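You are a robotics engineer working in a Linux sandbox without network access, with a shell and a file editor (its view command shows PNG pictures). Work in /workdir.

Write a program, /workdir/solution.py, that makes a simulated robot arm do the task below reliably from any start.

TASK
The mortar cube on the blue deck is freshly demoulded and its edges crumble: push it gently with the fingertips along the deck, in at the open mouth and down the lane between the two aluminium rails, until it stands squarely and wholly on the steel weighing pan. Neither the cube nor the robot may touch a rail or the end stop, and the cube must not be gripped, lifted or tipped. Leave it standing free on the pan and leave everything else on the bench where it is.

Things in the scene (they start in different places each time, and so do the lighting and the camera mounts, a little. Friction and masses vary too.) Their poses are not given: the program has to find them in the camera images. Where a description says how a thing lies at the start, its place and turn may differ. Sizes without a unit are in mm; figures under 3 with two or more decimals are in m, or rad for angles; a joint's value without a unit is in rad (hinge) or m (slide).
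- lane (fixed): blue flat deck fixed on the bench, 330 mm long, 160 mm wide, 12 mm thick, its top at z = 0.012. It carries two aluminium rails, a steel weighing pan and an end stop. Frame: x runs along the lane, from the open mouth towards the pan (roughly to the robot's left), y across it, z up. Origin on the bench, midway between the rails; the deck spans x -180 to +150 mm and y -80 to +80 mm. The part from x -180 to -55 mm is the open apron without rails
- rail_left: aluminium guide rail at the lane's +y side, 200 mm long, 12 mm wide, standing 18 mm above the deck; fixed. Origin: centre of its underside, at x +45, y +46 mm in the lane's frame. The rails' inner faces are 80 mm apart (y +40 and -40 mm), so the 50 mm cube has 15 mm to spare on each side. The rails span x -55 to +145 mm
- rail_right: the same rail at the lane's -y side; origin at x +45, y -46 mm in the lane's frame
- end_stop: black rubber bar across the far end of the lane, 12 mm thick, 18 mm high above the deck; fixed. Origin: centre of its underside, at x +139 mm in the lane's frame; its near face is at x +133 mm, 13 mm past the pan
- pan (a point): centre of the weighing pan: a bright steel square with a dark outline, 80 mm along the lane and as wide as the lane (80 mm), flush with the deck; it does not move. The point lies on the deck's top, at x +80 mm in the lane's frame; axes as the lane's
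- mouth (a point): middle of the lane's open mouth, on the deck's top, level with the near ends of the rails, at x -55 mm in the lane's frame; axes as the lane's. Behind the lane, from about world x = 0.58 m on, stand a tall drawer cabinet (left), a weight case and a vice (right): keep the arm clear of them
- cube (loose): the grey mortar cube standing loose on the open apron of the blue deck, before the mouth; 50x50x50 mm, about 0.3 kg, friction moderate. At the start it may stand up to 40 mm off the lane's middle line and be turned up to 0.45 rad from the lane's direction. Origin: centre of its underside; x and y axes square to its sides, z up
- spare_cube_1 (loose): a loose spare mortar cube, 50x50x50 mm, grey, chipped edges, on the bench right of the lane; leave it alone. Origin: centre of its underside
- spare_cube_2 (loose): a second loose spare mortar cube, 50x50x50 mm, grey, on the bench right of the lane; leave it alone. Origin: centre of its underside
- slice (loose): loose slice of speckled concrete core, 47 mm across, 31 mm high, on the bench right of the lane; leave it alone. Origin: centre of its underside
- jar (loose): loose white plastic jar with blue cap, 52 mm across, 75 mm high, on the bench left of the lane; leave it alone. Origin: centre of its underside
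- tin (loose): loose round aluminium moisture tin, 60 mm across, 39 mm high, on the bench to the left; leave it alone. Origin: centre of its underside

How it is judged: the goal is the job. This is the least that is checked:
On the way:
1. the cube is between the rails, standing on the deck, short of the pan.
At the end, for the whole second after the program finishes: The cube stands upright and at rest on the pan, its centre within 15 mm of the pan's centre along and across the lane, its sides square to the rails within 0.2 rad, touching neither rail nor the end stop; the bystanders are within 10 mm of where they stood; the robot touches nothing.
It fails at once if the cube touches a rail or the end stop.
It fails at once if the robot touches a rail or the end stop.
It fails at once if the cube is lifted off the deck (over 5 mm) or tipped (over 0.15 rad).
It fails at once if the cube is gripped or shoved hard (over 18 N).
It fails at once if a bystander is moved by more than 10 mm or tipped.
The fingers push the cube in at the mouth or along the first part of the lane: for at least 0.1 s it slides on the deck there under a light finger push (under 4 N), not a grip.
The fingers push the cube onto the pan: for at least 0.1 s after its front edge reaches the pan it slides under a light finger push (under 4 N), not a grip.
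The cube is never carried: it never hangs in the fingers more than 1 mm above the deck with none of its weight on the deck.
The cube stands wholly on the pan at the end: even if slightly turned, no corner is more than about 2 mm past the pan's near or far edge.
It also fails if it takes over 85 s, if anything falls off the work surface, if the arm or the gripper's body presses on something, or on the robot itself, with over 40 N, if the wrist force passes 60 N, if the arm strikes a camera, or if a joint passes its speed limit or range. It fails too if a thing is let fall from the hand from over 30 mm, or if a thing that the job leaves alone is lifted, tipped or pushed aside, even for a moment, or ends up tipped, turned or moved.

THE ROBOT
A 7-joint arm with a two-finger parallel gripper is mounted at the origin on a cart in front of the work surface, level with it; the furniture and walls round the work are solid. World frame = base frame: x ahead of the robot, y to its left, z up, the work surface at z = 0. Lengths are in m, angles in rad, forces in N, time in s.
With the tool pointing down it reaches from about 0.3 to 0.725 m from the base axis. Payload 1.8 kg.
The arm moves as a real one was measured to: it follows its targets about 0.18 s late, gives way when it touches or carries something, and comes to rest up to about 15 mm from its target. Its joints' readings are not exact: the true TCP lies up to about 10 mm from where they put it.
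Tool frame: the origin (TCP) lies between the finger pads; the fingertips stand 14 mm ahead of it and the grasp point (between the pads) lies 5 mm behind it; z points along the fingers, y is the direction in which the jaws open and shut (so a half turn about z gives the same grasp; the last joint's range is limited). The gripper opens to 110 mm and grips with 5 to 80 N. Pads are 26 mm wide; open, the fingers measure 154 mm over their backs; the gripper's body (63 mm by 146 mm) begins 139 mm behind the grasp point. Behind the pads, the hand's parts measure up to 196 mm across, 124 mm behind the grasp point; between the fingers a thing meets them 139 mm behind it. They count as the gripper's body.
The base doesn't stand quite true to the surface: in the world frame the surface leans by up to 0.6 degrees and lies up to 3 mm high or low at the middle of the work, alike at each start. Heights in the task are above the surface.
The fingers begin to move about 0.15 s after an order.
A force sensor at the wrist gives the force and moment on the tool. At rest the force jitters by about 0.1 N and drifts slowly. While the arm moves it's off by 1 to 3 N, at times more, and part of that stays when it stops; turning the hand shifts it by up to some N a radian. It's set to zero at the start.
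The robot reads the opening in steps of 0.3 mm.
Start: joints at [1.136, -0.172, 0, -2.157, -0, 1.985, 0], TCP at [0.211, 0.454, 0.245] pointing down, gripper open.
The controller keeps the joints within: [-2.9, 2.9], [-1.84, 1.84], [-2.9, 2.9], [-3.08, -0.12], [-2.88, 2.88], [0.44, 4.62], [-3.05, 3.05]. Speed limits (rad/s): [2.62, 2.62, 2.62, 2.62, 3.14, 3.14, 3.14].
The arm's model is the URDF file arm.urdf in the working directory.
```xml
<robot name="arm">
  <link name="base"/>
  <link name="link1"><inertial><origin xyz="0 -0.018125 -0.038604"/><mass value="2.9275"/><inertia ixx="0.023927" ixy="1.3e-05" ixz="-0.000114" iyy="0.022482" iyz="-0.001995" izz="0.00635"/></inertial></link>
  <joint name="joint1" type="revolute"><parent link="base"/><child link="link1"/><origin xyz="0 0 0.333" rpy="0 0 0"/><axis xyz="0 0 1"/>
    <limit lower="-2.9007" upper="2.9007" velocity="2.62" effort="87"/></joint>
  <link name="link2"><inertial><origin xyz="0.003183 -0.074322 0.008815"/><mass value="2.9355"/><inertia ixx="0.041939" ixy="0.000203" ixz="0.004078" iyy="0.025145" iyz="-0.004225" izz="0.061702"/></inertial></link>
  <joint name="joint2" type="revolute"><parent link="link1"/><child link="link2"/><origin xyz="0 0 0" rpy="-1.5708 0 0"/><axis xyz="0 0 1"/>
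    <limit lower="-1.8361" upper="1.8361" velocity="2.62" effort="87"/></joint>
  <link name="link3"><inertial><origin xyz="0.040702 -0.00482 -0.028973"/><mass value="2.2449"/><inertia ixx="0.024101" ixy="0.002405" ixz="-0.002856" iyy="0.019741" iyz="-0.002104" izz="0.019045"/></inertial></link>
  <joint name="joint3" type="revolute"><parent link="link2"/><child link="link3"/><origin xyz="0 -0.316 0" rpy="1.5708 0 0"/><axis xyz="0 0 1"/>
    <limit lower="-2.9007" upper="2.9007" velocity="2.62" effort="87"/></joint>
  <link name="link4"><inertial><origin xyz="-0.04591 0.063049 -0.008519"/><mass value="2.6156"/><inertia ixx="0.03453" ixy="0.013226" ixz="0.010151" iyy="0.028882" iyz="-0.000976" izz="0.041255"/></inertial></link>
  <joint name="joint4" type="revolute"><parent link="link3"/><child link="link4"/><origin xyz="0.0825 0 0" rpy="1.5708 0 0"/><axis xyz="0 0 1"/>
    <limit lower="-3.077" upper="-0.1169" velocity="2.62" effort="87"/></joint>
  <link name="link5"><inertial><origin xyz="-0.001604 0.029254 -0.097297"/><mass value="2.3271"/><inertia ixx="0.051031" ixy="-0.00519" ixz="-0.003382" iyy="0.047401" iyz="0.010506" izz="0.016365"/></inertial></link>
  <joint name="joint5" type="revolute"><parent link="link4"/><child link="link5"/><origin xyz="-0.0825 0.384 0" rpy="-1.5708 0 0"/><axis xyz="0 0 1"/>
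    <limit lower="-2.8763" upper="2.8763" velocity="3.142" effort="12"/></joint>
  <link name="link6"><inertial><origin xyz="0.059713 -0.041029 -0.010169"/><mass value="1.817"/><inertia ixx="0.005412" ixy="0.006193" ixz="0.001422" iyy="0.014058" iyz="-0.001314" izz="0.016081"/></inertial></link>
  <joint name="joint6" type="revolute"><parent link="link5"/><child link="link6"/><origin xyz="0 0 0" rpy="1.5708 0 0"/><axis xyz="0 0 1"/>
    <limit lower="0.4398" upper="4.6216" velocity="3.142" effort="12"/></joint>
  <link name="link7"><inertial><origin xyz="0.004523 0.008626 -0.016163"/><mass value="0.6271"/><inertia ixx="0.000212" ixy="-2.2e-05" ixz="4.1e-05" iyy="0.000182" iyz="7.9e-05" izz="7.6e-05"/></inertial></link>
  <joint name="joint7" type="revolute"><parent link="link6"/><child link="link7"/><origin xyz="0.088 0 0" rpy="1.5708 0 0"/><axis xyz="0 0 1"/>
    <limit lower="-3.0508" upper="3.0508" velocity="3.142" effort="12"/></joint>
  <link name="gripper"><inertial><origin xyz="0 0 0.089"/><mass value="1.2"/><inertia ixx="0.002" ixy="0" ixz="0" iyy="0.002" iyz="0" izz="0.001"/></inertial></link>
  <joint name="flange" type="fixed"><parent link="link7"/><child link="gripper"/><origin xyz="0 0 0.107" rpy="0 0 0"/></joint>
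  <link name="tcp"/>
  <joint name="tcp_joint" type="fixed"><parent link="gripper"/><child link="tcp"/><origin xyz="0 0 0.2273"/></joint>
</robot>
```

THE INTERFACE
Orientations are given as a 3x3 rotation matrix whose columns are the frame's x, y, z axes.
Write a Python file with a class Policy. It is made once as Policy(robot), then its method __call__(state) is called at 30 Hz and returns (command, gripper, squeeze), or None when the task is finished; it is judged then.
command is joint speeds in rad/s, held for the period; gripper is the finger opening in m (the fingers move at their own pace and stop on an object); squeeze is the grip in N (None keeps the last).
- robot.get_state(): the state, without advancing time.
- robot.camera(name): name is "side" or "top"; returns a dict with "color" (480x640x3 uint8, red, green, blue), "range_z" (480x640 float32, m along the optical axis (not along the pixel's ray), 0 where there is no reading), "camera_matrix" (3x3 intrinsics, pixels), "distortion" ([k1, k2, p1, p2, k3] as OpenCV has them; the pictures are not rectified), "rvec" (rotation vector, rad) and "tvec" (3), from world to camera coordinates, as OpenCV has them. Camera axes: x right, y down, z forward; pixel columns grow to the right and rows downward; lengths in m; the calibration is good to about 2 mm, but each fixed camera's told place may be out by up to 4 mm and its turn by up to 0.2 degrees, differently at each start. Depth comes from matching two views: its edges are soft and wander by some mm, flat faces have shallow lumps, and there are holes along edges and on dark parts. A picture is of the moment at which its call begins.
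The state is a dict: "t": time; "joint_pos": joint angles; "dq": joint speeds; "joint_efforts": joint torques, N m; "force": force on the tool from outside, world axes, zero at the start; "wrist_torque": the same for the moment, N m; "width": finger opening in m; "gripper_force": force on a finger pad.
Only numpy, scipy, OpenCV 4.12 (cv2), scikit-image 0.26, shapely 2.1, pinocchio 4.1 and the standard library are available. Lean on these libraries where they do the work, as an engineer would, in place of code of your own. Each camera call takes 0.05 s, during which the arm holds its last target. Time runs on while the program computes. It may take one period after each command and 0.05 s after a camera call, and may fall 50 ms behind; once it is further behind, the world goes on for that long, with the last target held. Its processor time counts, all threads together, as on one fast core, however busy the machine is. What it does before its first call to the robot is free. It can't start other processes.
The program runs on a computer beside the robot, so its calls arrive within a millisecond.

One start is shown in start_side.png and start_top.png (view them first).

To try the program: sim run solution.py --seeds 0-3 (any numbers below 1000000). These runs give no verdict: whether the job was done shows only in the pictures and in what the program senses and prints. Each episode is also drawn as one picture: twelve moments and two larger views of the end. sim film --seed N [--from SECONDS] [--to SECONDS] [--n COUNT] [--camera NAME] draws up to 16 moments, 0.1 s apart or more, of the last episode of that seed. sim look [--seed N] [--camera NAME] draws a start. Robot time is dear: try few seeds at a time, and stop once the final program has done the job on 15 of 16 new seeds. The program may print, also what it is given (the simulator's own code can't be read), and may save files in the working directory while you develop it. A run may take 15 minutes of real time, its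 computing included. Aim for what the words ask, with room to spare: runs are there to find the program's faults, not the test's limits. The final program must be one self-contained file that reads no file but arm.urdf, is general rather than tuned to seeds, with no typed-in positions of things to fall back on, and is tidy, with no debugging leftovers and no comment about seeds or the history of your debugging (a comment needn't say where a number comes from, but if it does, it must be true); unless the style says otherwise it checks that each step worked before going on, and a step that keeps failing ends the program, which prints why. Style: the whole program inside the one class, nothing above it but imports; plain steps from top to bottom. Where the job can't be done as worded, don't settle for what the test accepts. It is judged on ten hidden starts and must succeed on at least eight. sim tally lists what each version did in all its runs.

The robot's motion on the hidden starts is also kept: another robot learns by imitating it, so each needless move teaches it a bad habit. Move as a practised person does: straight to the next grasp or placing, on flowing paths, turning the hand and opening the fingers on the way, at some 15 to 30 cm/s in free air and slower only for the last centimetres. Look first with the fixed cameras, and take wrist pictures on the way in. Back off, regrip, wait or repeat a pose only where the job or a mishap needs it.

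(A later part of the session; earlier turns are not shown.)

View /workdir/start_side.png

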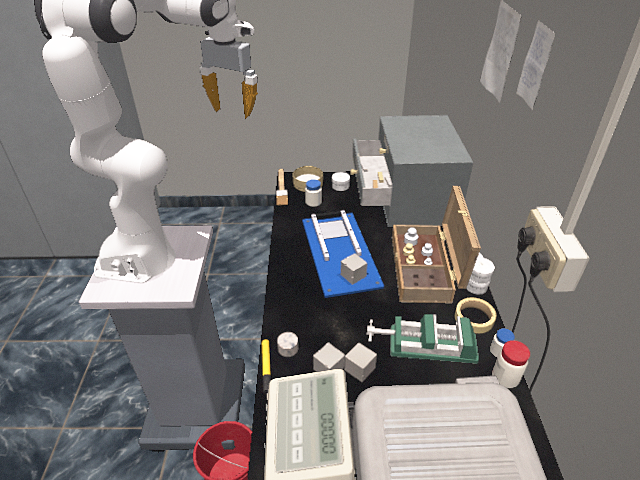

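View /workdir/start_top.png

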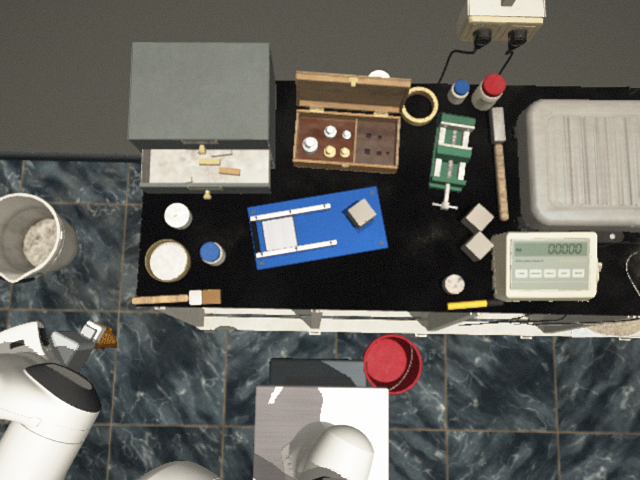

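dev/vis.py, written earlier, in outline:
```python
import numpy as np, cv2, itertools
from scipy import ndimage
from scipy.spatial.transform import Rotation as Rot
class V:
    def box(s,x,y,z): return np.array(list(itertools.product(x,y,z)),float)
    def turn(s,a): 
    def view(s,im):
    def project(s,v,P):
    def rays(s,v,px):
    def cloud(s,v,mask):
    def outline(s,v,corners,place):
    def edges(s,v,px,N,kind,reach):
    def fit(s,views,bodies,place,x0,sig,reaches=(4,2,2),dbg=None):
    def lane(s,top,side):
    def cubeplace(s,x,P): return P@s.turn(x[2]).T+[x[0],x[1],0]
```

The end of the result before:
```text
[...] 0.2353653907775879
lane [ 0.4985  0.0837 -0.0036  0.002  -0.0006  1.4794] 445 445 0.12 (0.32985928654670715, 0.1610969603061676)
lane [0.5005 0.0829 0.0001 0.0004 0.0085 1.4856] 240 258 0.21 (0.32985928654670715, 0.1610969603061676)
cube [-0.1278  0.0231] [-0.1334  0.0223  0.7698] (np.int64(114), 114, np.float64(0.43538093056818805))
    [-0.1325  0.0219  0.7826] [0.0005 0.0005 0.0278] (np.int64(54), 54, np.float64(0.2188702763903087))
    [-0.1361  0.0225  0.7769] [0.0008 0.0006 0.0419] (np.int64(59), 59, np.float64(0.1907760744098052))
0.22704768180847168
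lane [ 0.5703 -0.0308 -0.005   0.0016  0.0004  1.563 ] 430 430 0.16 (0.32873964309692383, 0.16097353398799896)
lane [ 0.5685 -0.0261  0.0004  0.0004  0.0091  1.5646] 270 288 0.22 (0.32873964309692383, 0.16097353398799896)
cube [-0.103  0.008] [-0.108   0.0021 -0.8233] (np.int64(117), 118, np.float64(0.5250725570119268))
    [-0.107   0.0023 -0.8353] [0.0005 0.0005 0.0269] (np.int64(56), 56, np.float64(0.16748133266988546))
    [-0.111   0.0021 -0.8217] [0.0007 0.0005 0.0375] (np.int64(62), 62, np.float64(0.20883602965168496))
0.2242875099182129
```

```bash
cd /workdir; cat > dev/probe2.py <<'E'
import numpy as np, pickle, pinocchio as pin
from scipy.spatial.transform import Rotation as Rot, Slerp
class Policy:
    def __init__(s, robot):
        s.r=robot; s.m=pin.buildModelFromUrdf('arm.urdf'); s.d=s.m.createData(); s.f=s.m.getFrameId('tcp'); s.g=s.run(); s.log=[]; s.pics=[]; s.w=.02
    def __call__(s, st):
        s.st=st; return next(s.g,None)
    def fk(s,q):
        pin.framesForwardKinematics(s.m,s.d,q); T=s.d.oMf[s.f]; return T.translation.copy(),T.rotation.copy()
    def ik(s,p,R,q):
        for i in range(4):
            a,B=s.fk(q); J=pin.computeFrameJacobian(s.m,s.d,q,s.f,pin.LOCAL_WORLD_ALIGNED)
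            e=np.r_[p-a,pin.log3(R@B.T)]; Ji=J.T@np.linalg.inv(J@J.T+1e-5*np.eye(6))
            n=np.zeros(7); n[2]=-.02*q[2]
            q=q+Ji@e+n-Ji@(J@n)
        return q
    def ori(s,head,tilt,flip=False):
        R=Rot.from_euler('z',head)*Rot.from_euler('y',-tilt)*Rot.from_euler('x',np.pi)
        return (R*Rot.from_euler('z',np.pi*flip)).as_matrix()
    def move(s,p,R,T,hold=.8,lin=False):
        p0,R0=s.fk(s.q); n=int(T*30); w=pin.log3(R@R0.T)
        for i in range(n+int(hold*30)):
            u=min(1,(i+1)/n)
            if not lin:u=u**3*(10-15*u+6*u*u)
            q=s.ik(p0+u*(np.array(p)-p0),pin.exp3(u*w)@R0,s.q)
            v=(q-s.q)*30; s.log.append((dict(s.st),s.q.copy())); s.q=q
            yield v,s.w,10
    def snap(s):
        s.pics.append((s.r.get_state(),s.r.camera('top'),s.r.camera('side')))
    def run(s):
        s.q=s.st['joint_pos'].copy(); s.snap(); h=np.pi/2
        yield from s.move([.46,-.1,.22],s.ori(h,.3),2.5,0)
        yield from s.move([.46,-.2,.1],s.ori(h,.44),1.5); s.snap()
        yield from s.move([.46,-.1,.1],s.ori(h,.44),3,0,True)
        yield from s.move([.46,.06,.1],s.ori(h,.44),3,1,True); s.snap()
        yield from s.move([.46,-.15,.1],s.ori(h+.7,.44),2); s.snap()
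        yield from s.move([.46,-.15,.1],s.ori(h-.7,.44),2); s.snap()
        yield from s.move([.42,-.15,.1],s.ori(0,.2),2); s.snap()
        yield from s.move([.50,-.15,.1],s.ori(0,.2),3,1,True); s.snap()
        yield from s.move([.50,-.15,.1],s.ori(0,-.2),1.5); s.snap()
        yield from s.move([.42,-.5,.42],s.ori(0,0),3); s.snap()
        yield from s.move([.42,-.5,.42],Rot.from_euler('x',.7).as_matrix()@s.ori(0,0),2); s.snap()
        yield from s.move([.42,-.5,.42],Rot.from_euler('x',.7).as_matrix()@s.ori(-h,0),2); s.snap()
        s.w=0
        yield from s.move([.42,-.5,.42],Rot.from_euler('x',.7).as_matrix()@s.ori(-h,0),.3); s.snap()
        pickle.dump((s.log,s.pics),open('data/air.pkl','wb'))
E
sim run dev/probe2.py --seeds 0; ls pics
```

```text
seed 0: ran (39.5 s)
  peaks (forces smoothed over 0.04 s; joint_speed as a share of its limit): {'wrist_N': 39.52, 'joint_speed': 0.87}
seed 0 drawn, picture: /workdir/pics/film_7_0.png
1 run
a.png
b.png
film_7_0.png
```

View /workdir/pics/film_7_0.png

```bash
cd /workdir; cat > dev/an.py <<'E'
import numpy as np,pickle,cv2,sys
sys.path.insert(0,'dev')
from probe2 import Policy
from vis import V
np.set_printoptions(precision=1,suppress=True,linewidth=200)
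P=Policy(None); s=V()
log,pics=pickle.load(open('data/air.pkl','rb'))
for st,q in log[::8]:
    print(round(st['t'],2),P.fk(q)[0]*1e3,(P.fk(st['joint_pos'])[0]-P.fk(q)[0])*1e3,(st['joint_pos']-q)*1e3,st['force'])
T=[]
for st,t,sd in pics:
    p,R=P.fk(st['joint_pos']);row=[]
    for im in(t,sd):
        v=s.view(im); c=s.project(v,(p-.03*R[:,2])[None])[0]
        a=cv2.getRectSubPix(im['color'],(120,120),(float(int(c[0]))+.5,float(int(c[1]))+.5)); a=cv2.resize(a,None,fx=3,fy=3,interpolation=cv2.INTER_CUBIC)
        k=(s.project(v,(p+.014*R[:,2])[None])[0]-c.astype(int)+59+.5)*3; cv2.circle(a,tuple(k.astype(int)),2,(255,0,0),-1)
        row.append(a[...,::-1])
    T.append(np.hstack(row))
cv2.imwrite('pics/a.png',np.vstack([np.hstack(T[i:i+3]) for i in range(0,12,3)]))
E
python3 dev/an.py; python3 -c "import matplotlib"
```

View /workdir/pics/a.png

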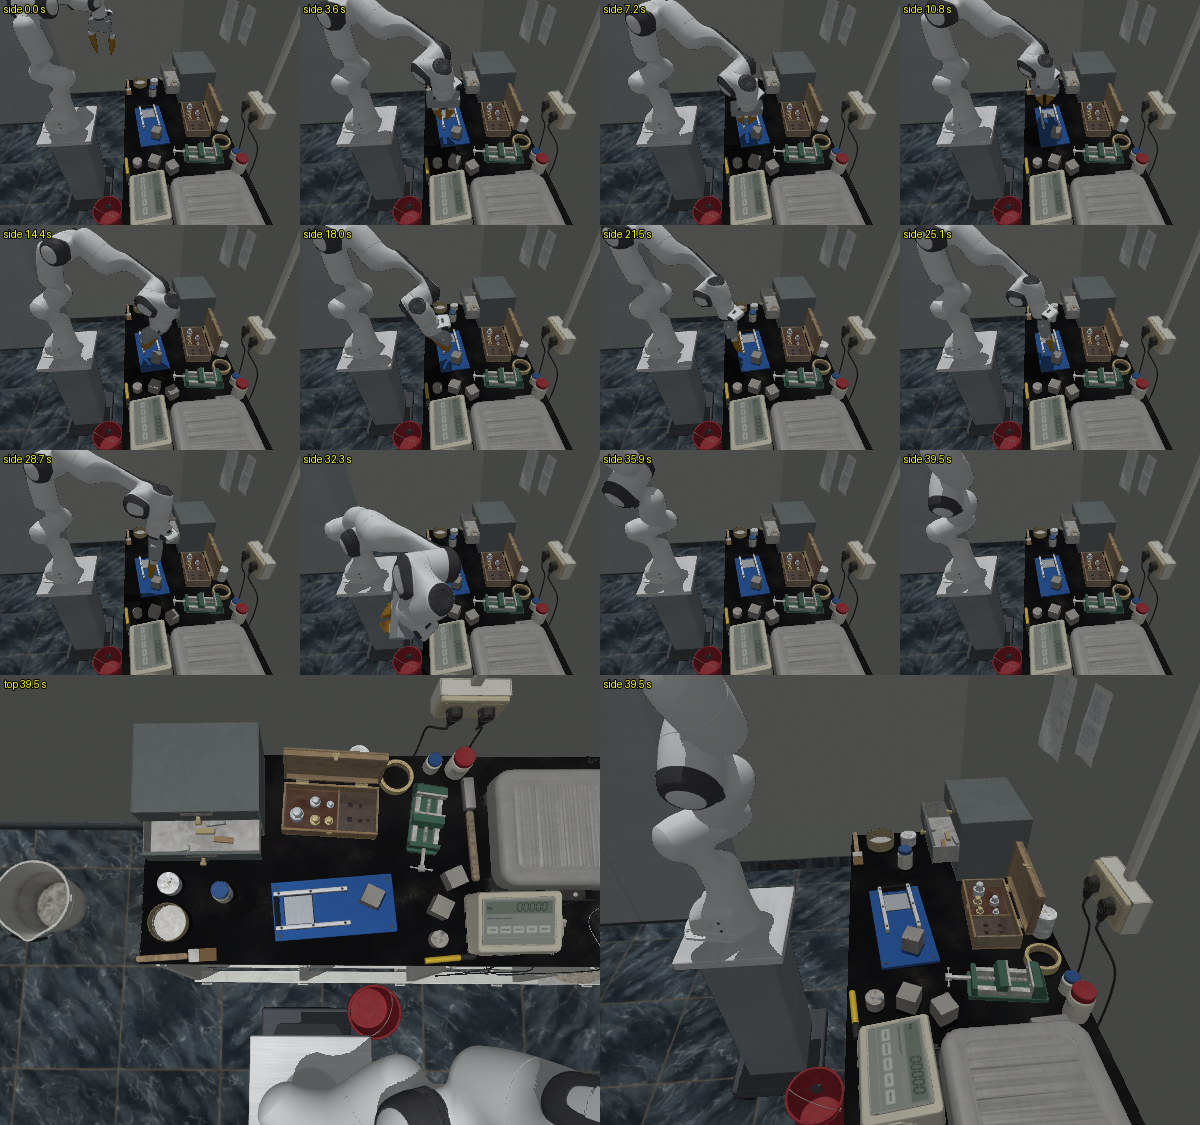

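```text
0.0 [210.8 453.8 246. ] [0. 0. 0.] [0. 0. 0. 0. 0. 0. 0.] [0. 0. 0.]
0.37 [213.4 448.2 245.8] [-2.5  5.7  0.3] [ 4.  15.   5.4 17.3  0.3 -5.3 13.8] [-0.2 -0.  -0.1]
0.63 [227.9 415.8 244.3] [-10.6  31.4   0.7] [ 22.9  91.5  26.6 100.8   3.9 -31.9  85.5] [-0.7  1.6 -0.3]
0.9 [258.3 348.3 241.1] [-17.6  58.    2.1] [ 51.2 169.3  54.6 172.5  21.2 -53.9 159.4] [-1.2  1.  -0.1]
1.17 [301.6 252.  236.6] [-18.3  72.6   6.4] [ 90.9 185.2  87.6 168.5  40.6 -44.2 232. ] [-0.4  1.1 -0.1]
1.43 [350.9 142.4 231.4] [-19.5  71.3   8. ] [117.9 100.4 110.9  80.8  35.9 -27.8 290.8] [-0.7 -0.4  0.8]
1.7 [397.5  39.  226.5] [-25.   63.8   5.5] [ 93.2 -46.4 101.1 -40.5 -17.2 -10.3 306.3] [-1.  -0.2  1.4]
1.97 [433.3 -40.7 222.8] [-31.2  48.8   3.1] [  80.8 -182.5   42.  -136.3 -119.7   24.1  292.2] [-2.1 -1.4  2. ]
2.23 [453.8 -86.1 220.6] [-20.7  28.8   4. ] [ 120.5 -176.5  -51.5 -127.6 -121.4   56.8  209. ] [-3.  -0.3  2.8]
2.5 [459.8 -99.7 220. ] [-8.7  6.4  0.6] [ 136.8  -81.5 -110.9  -62.9  -68.    42.4  101.3] [-3.4 -1.   2.4]
2.77 [ 460.  -101.2  218.6] [-3.6  1.2 -1.2] [ 118.6  -34.2 -100.2  -28.8  -46.1   26.2   64. ] [-3.1  0.2  2.2]
3.03 [ 460.  -114.9  202.2] [-4.2 11.5 12. ] [108.9 -62.1 -65.  -29.1 -57.5   9.2  96.9] [-3.2  0.1  3.4]
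3.3 [ 460.  -143.8  167.5] [-10.   23.1  26.7] [ 107.3 -108.7  -45.9  -47.3  -70.8  -12.4  131.1] [-3.5  0.1  3.2]
3.57 [ 460.  -175.6  129.3] [-12.7  23.7  27.5] [ 101.2 -122.   -47.9  -71.6  -64.1   -3.8  122.2] [-3.5 -1.1  3.2]
3.83 [ 460.  -195.8  105.1] [-13.9  14.3  14.6] [ 79.2 -82.7 -51.3 -65.4 -40.6   4.7  77.8] [-3.2 -1.1  3.3]
4.1 [ 460. -200.  100.] [-12.8   3.4   0.4] [ 51.9 -28.5 -46.8 -34.3 -23.    2.5  38.6] [-3.5 -1.1  3.1]
4.37 [ 460. -200.  100.] [-9.   2.8 -0.3] [ 41.4 -18.  -36.9 -22.3 -16.   -0.   30.6] [-3.7 -0.3  3.5]
4.63 [ 460. -200.  100.] [-7.3  4.   0.6] [ 35.3 -17.5 -30.1 -20.1 -10.9  -1.8  26.9] [-3.5 -0.3  3.7]
4.9 [ 460. -200.  100.] [-6.9  4.5  0.9] [ 30.  -17.2 -25.7 -19.8  -7.1  -3.1  24.3] [-3.5 -0.5  3.7]
5.27 [ 460.  -191.1  100. ] [-5.8 -2.   1.2] [ 18.6  -3.4 -24.9   0.7  -8.9 -14.3  13.7] [-3.5 -1.1  3.8]
5.53 [ 460.  -182.2  100. ] [-2.3 -4.5  1.4] [ 15.7  10.1 -22.3  20.6 -12.1 -22.9   3.9] [-3.6 -0.7  3.7]
5.8 [ 460.  -173.3  100. ] [ 0.2 -7.5  0.7] [ 10.6  23.3 -19.   37.6 -16.3 -29.4  -5.5] [-3.7 -0.6  3.8]
6.07 [ 460.  -164.4  100. ] [ 0.3 -9.7 -2.1] [  3.1  34.5 -13.8  45.5 -21.2 -30.6 -13.2] [-3.8 -0.5  4. ]
6.33 [ 460.  -155.6  100. ] [ -0.3 -11.1  -2.3] [ -6.5  36.1  -6.8  47.2 -25.  -32.  -14.7] [-4.  -0.8  3.9]
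6.6 [ 460.  -146.7  100. ] [ -0.5 -11.7  -1.8] [-13.   34.9  -2.4  46.6 -25.6 -32.9 -15.5] [-4.  -0.9  3.8]
6.87 [ 460.  -137.8  100. ] [ -0.4 -11.4  -1.9] [-14.4  34.9  -1.   45.8 -25.8 -32.5 -15.5] [-3.9 -0.6  4. ]
7.13 [ 460.  -128.9  100. ] [ -0.3 -11.4  -2. ] [-15.2  34.8  -0.5  45.3 -26.  -32.3 -15.5] [-4.2 -0.5  4. ]
7.4 [ 460. -120.  100.] [ -0.3 -11.4  -2. ] [-16.   34.7  -0.1  44.8 -26.2 -32.2 -15.7] [-3.9 -0.7  4.1]
7.67 [ 460.  -111.1  100. ] [ -0.2 -11.4  -2. ] [-16.6  34.6   0.1  44.3 -26.4 -32.1 -15.9] [-4.  -0.5  3.4]
7.93 [ 460.  -102.2  100. ] [ -0.1 -11.3  -2. ] [-17.2  34.5   0.2  43.8 -26.5 -32.  -16. ] [-3.7 -0.2  3.9]
8.2 [460.  -89.3 100. ] [  0.  -14.6  -2.1] [-21.5  38.4  -2.3  48.9 -28.7 -35.4 -20.2] [-4.1 -0.8  3.9]
8.47 [460.  -75.1 100. ] [  0.6 -14.7  -2.2] [-23.   39.6  -1.5  49.6 -29.1 -35.9 -20.9] [-4.2 -0.8  3.9]
8.73 [460.  -60.9 100. ] [  0.7 -14.3  -2.2] [-23.9  38.9  -0.7  48.3 -29.5 -35.7 -20.8] [-3.4 -0.6  4.1]
9.0 [460.  -46.7 100. ] [  0.8 -14.3  -2.2] [-25.3  38.2  -0.5  47.1 -29.7 -35.6 -21.4] [-4.  -1.   4.1]
9.27 [460.  -32.4 100. ] [  0.9 -14.3  -2.3] [-26.3  37.7  -0.2  45.9 -29.9 -35.4 -21.8] [-3.4 -0.7  4. ]
9.53 [460.  -18.2 100. ] [  1.  -14.2  -2.3] [-27.2  37.1   0.   44.8 -30.  -35.3 -22.2] [-3.6 -0.8  3.6]
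9.8 [460.  -4. 100.] [  1.2 -14.1  -2.4] [-28.1  36.5   0.1  43.6 -30.2 -35.2 -22.6] [-3.9 -0.5  3.8]
10.07 [460.   10.2 100. ] [  1.3 -14.1  -2.5] [-28.9  35.8   0.1  42.4 -30.2 -35.1 -23. ] [-3.8 -0.5  3.7]
10.33 [460.   24.4 100. ] [  1.4 -14.   -2.5] [-29.6  35.1   0.2  41.2 -30.3 -35.  -23.4] [-3.6 -0.7  3.5]
10.6 [460.   38.7 100. ] [  1.6 -14.   -2.6] [-30.3  34.3   0.2  40.1 -30.4 -35.  -23.8] [-3.4 -0.8  4.1]
10.87 [460.   52.9 100. ] [  1.7 -13.9  -2.7] [-30.8  33.5   0.2  38.9 -30.4 -34.9 -24.1] [-4.1 -0.9  3.8]
11.13 [460.  60. 100.] [ 1.8 -7.1 -2.7] [-23.2  30.4   7.5  34.  -25.2 -28.1 -14.7] [-3.9 -0.7  3.7]
11.4 [460.  60. 100.] [ 1.6 -3.1 -2.9] [-24.2  28.   18.7  30.5 -23.3 -22.7  -7.6] [-4.1 -0.7  3.9]
11.67 [460.  60. 100.] [ 1.7 -3.4 -3. ] [-27.9  27.9  21.9  30.2 -23.  -22.2  -7.7] [-4.1 -0.8  3.8]
11.93 [460.  60. 100.] [ 1.7 -3.4 -2.9] [-26.9  27.9  20.9  30.2 -22.6 -22.2  -7.9] [-3.8 -0.7  3.8]
12.3 [460.   58.2 100. ] [ 1.7 -1.6 -3. ] [-23.   25.4  21.3  26.4 -18.8 -17.4  -1.4] [-4.  -0.4  3.5]
12.57 [460.   41.8 100. ] [ 2.2 11.5 -2.9] [-3.5  1.1 32.5 -9.2 13.5 25.5 57.2] [-3.7  0.3  3.6]
12.83 [460.    5.1 100. ] [-2.3 31.4 -1.2] [ 35.7 -56.6  30.5 -84.3  57.2  85.3 120.3] [-5.1  0.2  3.9]
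13.1 [460. -45. 100.] [-5.1 40.2  4.3] [  48.6 -102.7   18.5 -132.    68.6  101.1  152. ] [-5.1 -0.1  3.4]
13.37 [460.  -95.1 100. ] [-5.1 38.7  3.9] [  45.4 -104.4    4.2 -139.5   66.4   94.5  145.7] [-6.3 -1.5  3.2]
13.63 [ 460.  -131.8  100. ] [-4.1 29.4  2.2] [  35.4  -81.1   -5.7 -113.5   52.3   71.9  111.5] [-7.7 -2.7  3.2]
13.9 [ 460.  -148.2  100. ] [-3.1 15.1  0.9] [ 28.9 -49.1 -18.  -70.3  32.8  43.8  62.7] [-8.3 -3.9  3.8]
14.17 [ 460. -150.  100.] [-1.7  6.3  0.3] [ 24.9 -26.7 -22.8 -38.6  20.1  25.5  30. ] [-8.2 -3.4  3.8]
14.43 [ 460. -150.  100.] [-0.8  6.6  0.5] [ 24.2 -23.4 -20.  -33.1  18.2  22.1  25.7] [-8.2 -3.7  3.3]
14.7 [ 460. -150.  100.] [-0.8  6.7  0.6] [ 22.5 -23.4 -18.2 -32.7  17.8  21.7  24.3] [-8.2 -3.7  3.9]
15.07 [ 460. -150.  100.] [-0.9  6.5  0.6] [ 19.6 -23.2 -15.5 -32.5  17.1  21.3  23. ] [-8.3 -3.5  3.6]
15.33 [ 460. -150.  100.] [-1.1  5.9  0.6] [ 23.9 -14.9 -11.8 -18.9  -0.   10.1  -7.5] [-8.2 -3.2  3.5]
15.6 [ 460. -150.  100.] [-2.8 -0.8  0.9] [ 25.8  20.1   1.4  37.9 -57.8 -36.7 -82.3] [-7.7 -3.5  3.9]
15.87 [ 460. -150.  100.] [ 4.  -4.1 -2. ] [  21.5   83.3   11.4  124.2  -89.   -93.7 -135. ] [-5.9 -1.5  3.4]
16.13 [ 460. -150.  100.] [ 7.4 -6.5 -4.4] [  13.8  119.     2.8  166.   -95.7 -127.5 -161.5] [-4.1 -1.1  3.4]
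16.4 [ 460. -150.  100.] [ 8.4 -6.2 -3.4] [   6.9  112.   -12.   151.8  -83.4 -126.6 -148.6] [-2.5 -0.9  4. ]
16.67 [ 460. -150.  100.] [ 5.6 -4.8 -3.3] [  9.2  77.  -24.8  98.7 -57.4 -87.7 -99.4] [ 0.1 -0.4  4.2]
16.93 [ 460. -150.  100.] [ 2.6 -2.1 -3.3] [ 11.7  39.8 -18.8  46.  -31.8 -38.2 -35.4] [ 1.7 -1.   3.8]
17.2 [ 460. -150.  100.] [ 1.1 -1.2 -3.2] [ 14.2  25.8 -17.1  27.4 -24.4 -20.9  -8.6] [ 1.9 -1.1  3.8]
17.47 [ 460. -150.  100.] [ 0.9 -1.5 -3.2] [ 13.8  25.5 -17.1  26.7 -24.1 -19.9  -5.3] [ 1.9 -1.3  3.8]
17.73 [ 460. -150.  100.] [ 1.  -1.5 -3.2] [ 13.3  25.5 -16.7  26.7 -24.  -19.8  -4.8] [ 1.9 -1.   3.5]
18.1 [ 459.7 -150.   100. ] [ 1.3 -1.6 -3.2] [ 12.5  28.2 -17.2  30.  -23.2 -23.5 -12.9] [ 1.9 -1.2  3.7]
18.37 [ 456.5 -150.   100. ] [ 4.5 -2.2 -3.8] [  9.   48.6 -23.5  52.3 -14.  -45.4 -68.2] [ 2.1 -1.5  4. ]
18.63 [ 449.5 -150.   100. ] [10.3 -2.  -4. ] [   3.2   73.   -31.8   77.4   20.6  -68.9 -158.7] [ 2.9 -1.4  3.1]
18.9 [ 440. -150.  100.] [14.9 -0.4 -3.5] [   5.4   80.5  -42.    82.7   78.1  -70.2 -247.1] [ 4.3 -2.4  3.2]
19.17 [ 430.5 -150.   100. ] [14.6  2.1 -3.3] [  21.7   68.3  -50.4   66.   102.5  -45.7 -268.6] [ 5.3 -3.7  3. ]
19.43 [ 423.5 -150.   100. ] [11.8  4.5 -2.6] [  20.2   48.4  -34.2   43.7   91.4  -22.4 -211.6] [ 6.1 -4.4  2.3]
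19.7 [ 420.3 -150.   100. ] [ 7.8  4.1 -2.2] [  -1.9   33.2   -2.3   31.2   60.2  -17.2 -116. ] [ 6.8 -5.7  1.5]
19.97 [ 420. -150.  100.] [ 4.6  1.  -2.5] [-35.3  27.7  33.6  28.1  38.2 -18.7 -50.2] [ 7.  -6.5  1.9]
20.23 [ 420. -150.  100.] [ 3.9  0.4 -2.5] [-41.5  27.1  40.3  28.1  34.1 -20.3 -36.8] [ 6.9 -6.3  1.6]
20.5 [ 420. -150.  100.] [ 3.6  0.1 -2.4] [-37.8  26.7  36.1  28.   31.9 -20.7 -33.9] [ 7.1 -6.4  1.6]
20.87 [ 421.8 -150.   100. ] [ 1.7  0.1 -2.3] [-29.3  21.4  26.1  22.6  28.1 -20.7 -32.1] [ 6.8 -6.2  1.5]
21.13 [ 428.9 -150.   100. ] [-4.   0.9 -1.8] [-31.6   1.   26.5   2.8  30.2 -18.5 -36. ] [ 6.9 -6.2  1.6]
21.4 [ 436. -150.  100.] [-8.7  2.7 -1. ] [-29.7 -19.1  26.  -17.2  29.4 -13.7 -34.7] [ 6.9 -6.   1.8]
21.67 [ 443.1 -150.   100. ] [-12.4   3.9   0.8] [-28.2 -37.8  25.1 -33.1  28.7 -11.6 -33.5] [ 6.8 -6.1  1.5]
21.93 [ 450.2 -150.   100. ] [-13.    4.2   2. ] [-27.2 -43.4  24.2 -36.7  28.1 -11.5 -32.8] [ 6.8 -6.3  2.4]
22.2 [ 457.3 -150.   100. ] [-13.1   4.3   1.7] [-26.4 -41.8  23.3 -36.7  27.7 -10.8 -32.5] [ 6.8 -6.3  1.6]
22.47 [ 464.4 -150.   100. ] [-13.    4.4   1.7] [-25.7 -41.   22.7 -36.8  27.4  -9.7 -32.1] [ 6.5 -6.3  1.6]
22.73 [ 471.6 -150.   100. ] [-12.9   4.4   1.7] [-25.1 -40.6  22.2 -37.4  27.1  -8.2 -31.8] [ 6.5 -6.2  2.1]
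23.0 [ 478.7 -150.   100. ] [-12.8   4.4   1.7] [-24.6 -40.1  21.8 -38.   26.9  -6.3 -31.6] [ 6.5 -6.5  1.8]
23.27 [ 485.8 -150.   100. ] [-12.5   4.4   1.7] [-24.1 -39.6  21.5 -38.7  26.7  -4.  -31.4] [ 6.6 -6.4  1.8]
23.53 [ 492.9 -150.   100. ] [-12.2   4.3   1.7] [-23.6 -39.1  21.2 -39.5  26.6  -1.3 -31.2] [ 6.7 -6.   1.6]
23.8 [ 500. -150.  100.] [-11.9   4.2   1.7] [-23.3 -38.6  21.  -40.4  26.4   1.7 -31. ] [ 7.  -6.2  1.8]
24.07 [ 500. -150.  100.] [-6.5  4.1  1.3] [-21.3 -23.6  22.2 -24.6  24.9   1.7 -26.6] [ 6.7 -6.2  1.7]
24.33 [ 500. -150.  100.] [-6.1  3.8  0.9] [-21.  -21.2  21.4 -22.7  24.6   1.6 -26.5] [ 6.9 -6.5  1.8]
24.6 [ 500. -150.  100.] [-6.1  3.8  1. ] [-20.5 -21.2  20.9 -22.7  24.6   1.6 -26.4] [ 7.  -6.3  1.8]
24.97 [ 500. -150.  100.] [-6.1  3.8  1. ] [-19.8 -21.4  20.2 -23.1  24.8   2.1 -26.7] [ 6.8 -6.3  1.9]
25.23 [ 500. -150.  100.] [-5.5  3.4  1.2] [-18.9 -35.3  18.  -52.2  45.6  44.7 -47.2] [ 6.8 -6.8  1.8]
25.5 [ 500. -150.  100.] [-7.6  4.3  1.4] [ -20.8  -72.6   13.5 -113.6   65.5  113.6  -70.5] [ 6.6 -6.3  1.2]
25.77 [ 500. -150.  100.] [-9.3  5.7  3.5] [ -24.9 -107.1   11.5 -153.1   56.9  142.4  -64.3] [ 6.8 -6.2  1.1]
26.03 [ 500. -150.  100.] [-8.4  6.7  3.7] [ -23.9 -100.1   12.5 -136.4   40.   116.7  -44.8] [ 6.9 -6.6 -0.1]
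26.3 [ 500. -150.  100.] [-5.2  6.7  1.1] [-19.6 -53.   14.9 -73.7  26.2  58.1 -27.5] [ 7.  -6.1 -1.6]
26.57 [ 500. -150.  100.] [-2.2  6.1 -0.7] [-18.7 -22.8  17.1 -34.8  20.8  27.2 -20.6] [ 6.6 -6.4 -1.4]
26.83 [ 500. -150.  100.] [-1.8  5.8 -0. ] [-19.7 -21.1  18.  -30.4  20.2  23.  -19.9] [ 6.4 -6.3 -1.2]
27.1 [ 500. -150.  100.] [-1.8  5.7  0. ] [-19.6 -21.1  17.9 -30.2  19.9  22.7 -19.7] [ 6.5 -6.3 -1.5]
27.47 [ 499.9 -150.6  100.5] [-1.8  6.2 -0.5] [-18.6 -20.1  18.  -30.3  19.7  23.3 -18.5] [ 6.4 -6.3 -1.4]
27.73 [ 498.1 -158.4  107.7] [ 0.1 12.2 -6.7] [ -9.5  -7.3  20.5 -29.5  19.6  30.6  -3.4] [ 6.4 -6.  -1.6]
28.0 [ 493.1 -180.4  127.8] [  5.6  22.7 -20.3] [ 17.1  23.5  17.4 -23.6  16.4  44.5  39.1] [ 7.  -5.8 -1.9]
28.27 [ 484.5 -217.8  162. ] [ 10.4  32.5 -31.3] [ 38.8  37.8  17.8 -32.8  12.2  59.5  81.5] [ 6.1 -5.8 -2.4]
28.53 [ 473.1 -267.9  207.8] [ 11.9  38.1 -36.4] [ 50.2  23.1  17.  -63.9   9.   73.6  99.7] [ 6.4 -6.6 -1.4]
28.8 [ 460. -325.  260.] [ 11.1  40.6 -38.7] [  58.4   -9.5   13.6 -109.8   -0.9   88.3  109.6] [ 6.9 -6.9 -0.5]
29.07 [ 446.9 -382.1  312.2] [  6.3  38.7 -36.4] [  63.3  -55.8    7.  -164.   -19.8  102.5  110. ] [ 7.5 -6.8 -0.1]
29.33 [ 435.5 -432.2  358. ] [ -2.6  34.8 -27.1] [  64.4 -110.    -0.7 -218.   -40.4  112.    99.4] [ 6.9 -6.4  0.8]
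29.6 [ 426.9 -469.6  392.2] [ -5.8  28.2 -20.5] [  62.4 -130.7  -13.9 -241.   -37.9  115.7   77.2] [ 6.2 -6.2 -0.7]
29.87 [ 421.9 -491.6  412.3] [ -7.6  18.1 -13. ] [  53.8 -122.7  -27.5 -221.2  -27.5  101.1   52. ] [ 6.6 -6.8 -0. ]
30.13 [ 420.1 -499.4  419.5] [-7.1  9.  -5.5] [  36.2  -84.   -26.3 -147.5  -19.3   63.7   35.5] [ 6.4 -6.7  0.4]
30.4 [ 420. -500.  420.] [-4.5  3.6 -2.3] [ 24.9 -44.2 -22.1 -77.1 -12.9  32.9  29.2] [ 7.1 -6.5  0.1]
30.67 [ 420. -500.  420.] [-2.2  3.3 -1.8] [ 21.8 -33.2 -19.  -58.3  -8.4  25.8  27.3] [ 6.9 -6.5  0.2]
30.93 [ 420. -500.  420.] [-1.5  3.6 -1.2] [ 19.6 -31.8 -17.2 -54.6  -5.3  24.1  26. ] [ 6.8 -6.4  0.2]
31.3 [ 420. -500.  420.] [-1.   3.9 -1.2] [ 17.8 -33.1 -15.1 -56.7  -3.8  25.6  25.3] [ 6.7 -6.3  0.4]
31.57 [ 420. -500.  420.] [-2.2  4.9 -0.9] [  28.5  -98.6  -16.7 -167.6  -22.3   87.8   28.8] [ 6.9 -6.4  0.4]
31.83 [ 409.3 -490.5  408.3] [-8.  18.  -9.6] [ 105.2  -80.7 -144.2 -151.3   17.3   25.    -0.9] [ 5.8 -1.6 -3.5]
32.1 [-420.2  330.8 1156.1] [ 793.1 -792.1 -822.9] [ -3671.3 -12743.1  -3574.9  -6564.1  59892.8 -21496.2  46863.9] [ 1.7 -0.6  0.5]
32.37 [ 263.5  471.4 -328.7] [-119.7 -974.6  571.4] [ 85835.6  11573.3 -53562.2 -50771.8  15465.2 -32265.9  70074.9] [ -0.3 -10.8 -11. ]
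32.63 [  73.9 -598.3  610.6] [  -4.    79.1 -385.9] [169334.1  63109.  -81105.8  12246.4  -2924.5 -29168.4  60964.5] [  2.6 -12.3  -8. ]
32.9 [359.6  62.5 410.8] [-296.5 -587.2 -111.8] [199776.3  56160.1 -47987.7  74988.1 -18964.3 -55430.4  46991.4] [ 7.5 -5.6 13.6]
33.17 [ 400.6 -296.6  366.3] [-434.5 -254.3 -114.5] [131576.   56337.4  53069.   68680.4 -22678.1 -24727.1  73998.7] [-11.4  -8.1  -2.8]
33.43 [-377.8  921.   657.8] [  526.  -1491.3  -340.3] [ 132622.8   65025.3   25436.6   94440.8 -138868.6  -83848.9   85030.7] [ 6.5 -8.4 11.7]
33.7 [-143.7  218.5  455. ] [ 237.9 -928.1 -291.4] [ 210614.    78463.2     818.2  154458.6 -115389.3 -157295.4   73146.4] [ 33.5  -1.4 -10.6]
33.97 [-602.5 -347.4  916.7] [ 452.8 -457.9 -808.9] [ 198311.1   -3523.9  -14709.   177322.2 -137435.9 -109197.    82174.6] [-26.8  -9.7  -7. ]
34.33 [ 211.  -256.1  667.6] [-197.  -512.6 -222.9] [ 169895.7    6294.   -34493.5  194008.5 -105991.1 -124621.8   73862.7] [23.4 -3.4 -3.1]
34.6 [ 229.2 -281.4  646. ] [-303.6 -469.   -21.9] [ 170102.2    6112.   -26203.   193937.2 -114287.  -124834.5   73642. ] [-5.8 -1.1  4.7]
34.87 [ 268.8 -325.9  599.3] [-321.  -397.5  200. ] [ 169970.1    6212.4  -19917.2  193989.8 -120076.3 -124809.4   73543.6] [ 5.9  0.1 -0.2]
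35.13 [ 318.5 -372.3  523.7] [-232.7 -252.6  480.8] [ 169807.8    6332.   -15423.4  194072.  -123894.  -124774.2   73631.6] [ 28.3 -34.2   1.8]
35.4 [ 383.1 -318.1  464.2] [-365.1  -77.5  723.6] [ 163429.2    6141.7  -13162.5  193517.3 -119640.5 -124751.7   73150.6] [  3.6  10.7 -13.3]
35.67 [ 18.1 111.5  17.8] [  40.9 -617.5 1102.2] [ 133939.1   20516.   -36494.9  246827.6 -146020.6  -78069.6   66333. ] [ 19.3 -15.9 -10.9]
35.93 [ 382.  -212.   300.5] [-353.6 -367.   741.4] [ 123765.3   46884.6 -100600.9  183423.5 -102005.9 -122285.4  144779.7] [-18.9   6.9 -12.2]
36.2 [-285.5  -47.7  694.9] [ 425.4 -541.3  273.4] [ 229035.2   40474.4    8949.8  259446.1 -229511.  -114086.7  169016.4] [11.2 -9.1 -8.9]
36.47 [ -62.7  481.9 -594. ] [ 178.9 -999.3 1681.6] [ 300857.9  -47037.2  -36229.7  446120.9 -286753.4 -120807.   326524.6] [ 5.6 19.3  2.3]
36.73 [ 294.9 -349.9  347.1] [-162.  -391.7  528.3] [ 220227.   -88640.7  -36107.7  439966.1 -260168.4 -130897.8  291880.8] [10.5  3.7  1.3]
37.1 [ 461.2 -513.8  719.8] [ -64.9 -282.4    6.3] [ 191119.  -111008.4   -9390.3  420459.6 -190496.3 -134661.3  377699.1] [ 2.5 -5.  -4.1]
37.37 [ 334.5 -376.1  438.3] [ 151.2 -174.8  546.7] [ 185677.8  -79298.2   46692.   370338.9 -182490.6 -136663.1  373372.8] [20.3  8.8  3.9]
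37.63 [ 680.8 -646.3  300.7] [-411.   184.6  860. ] [ 250676.8   -6424.3  -14260.2  371408.5 -279837.  -171136.9  413345.7] [ -3.3  -2.1 -17.4]
37.9 [-168.2 -236.   244.4] [ 157.7 -112.6 1051.5] [ 272339.7  -51862.4  -29802.5  341859.6 -300275.1 -173330.9  424955.9] [-23.5   7.4 -10.9]
Traceback (most recent call last):
  File "/workdir/dev/an.py", line 16, in <module>
    k=(s.project(v,(p+.014*R[:,2])[None])[0]-c.astype(int)+59+.5)*3; cv2.circle(a,tuple(k.astype(int)),2,(255,0,0),-1)
                                                                     ~~~~~~~~~~^^^^^^^^^^^^^^^^^^^^^^^^^^^^^^^^^^^^^^^
cv2.error: OpenCV(4.12.0) :-1: error: (-5:Bad argument) in function 'circle'
> Overload resolution failed:
>  - Can't parse 'center'. Sequence item with index 0 has a wrong type
>  - Can't parse 'center'. Sequence item with index 0 has a wrong type

Traceback (most recent call last):
  File "<string>", line 1, in <module>
    import matplotlib
ModuleNotFoundError: No module named 'matplotlib'
```

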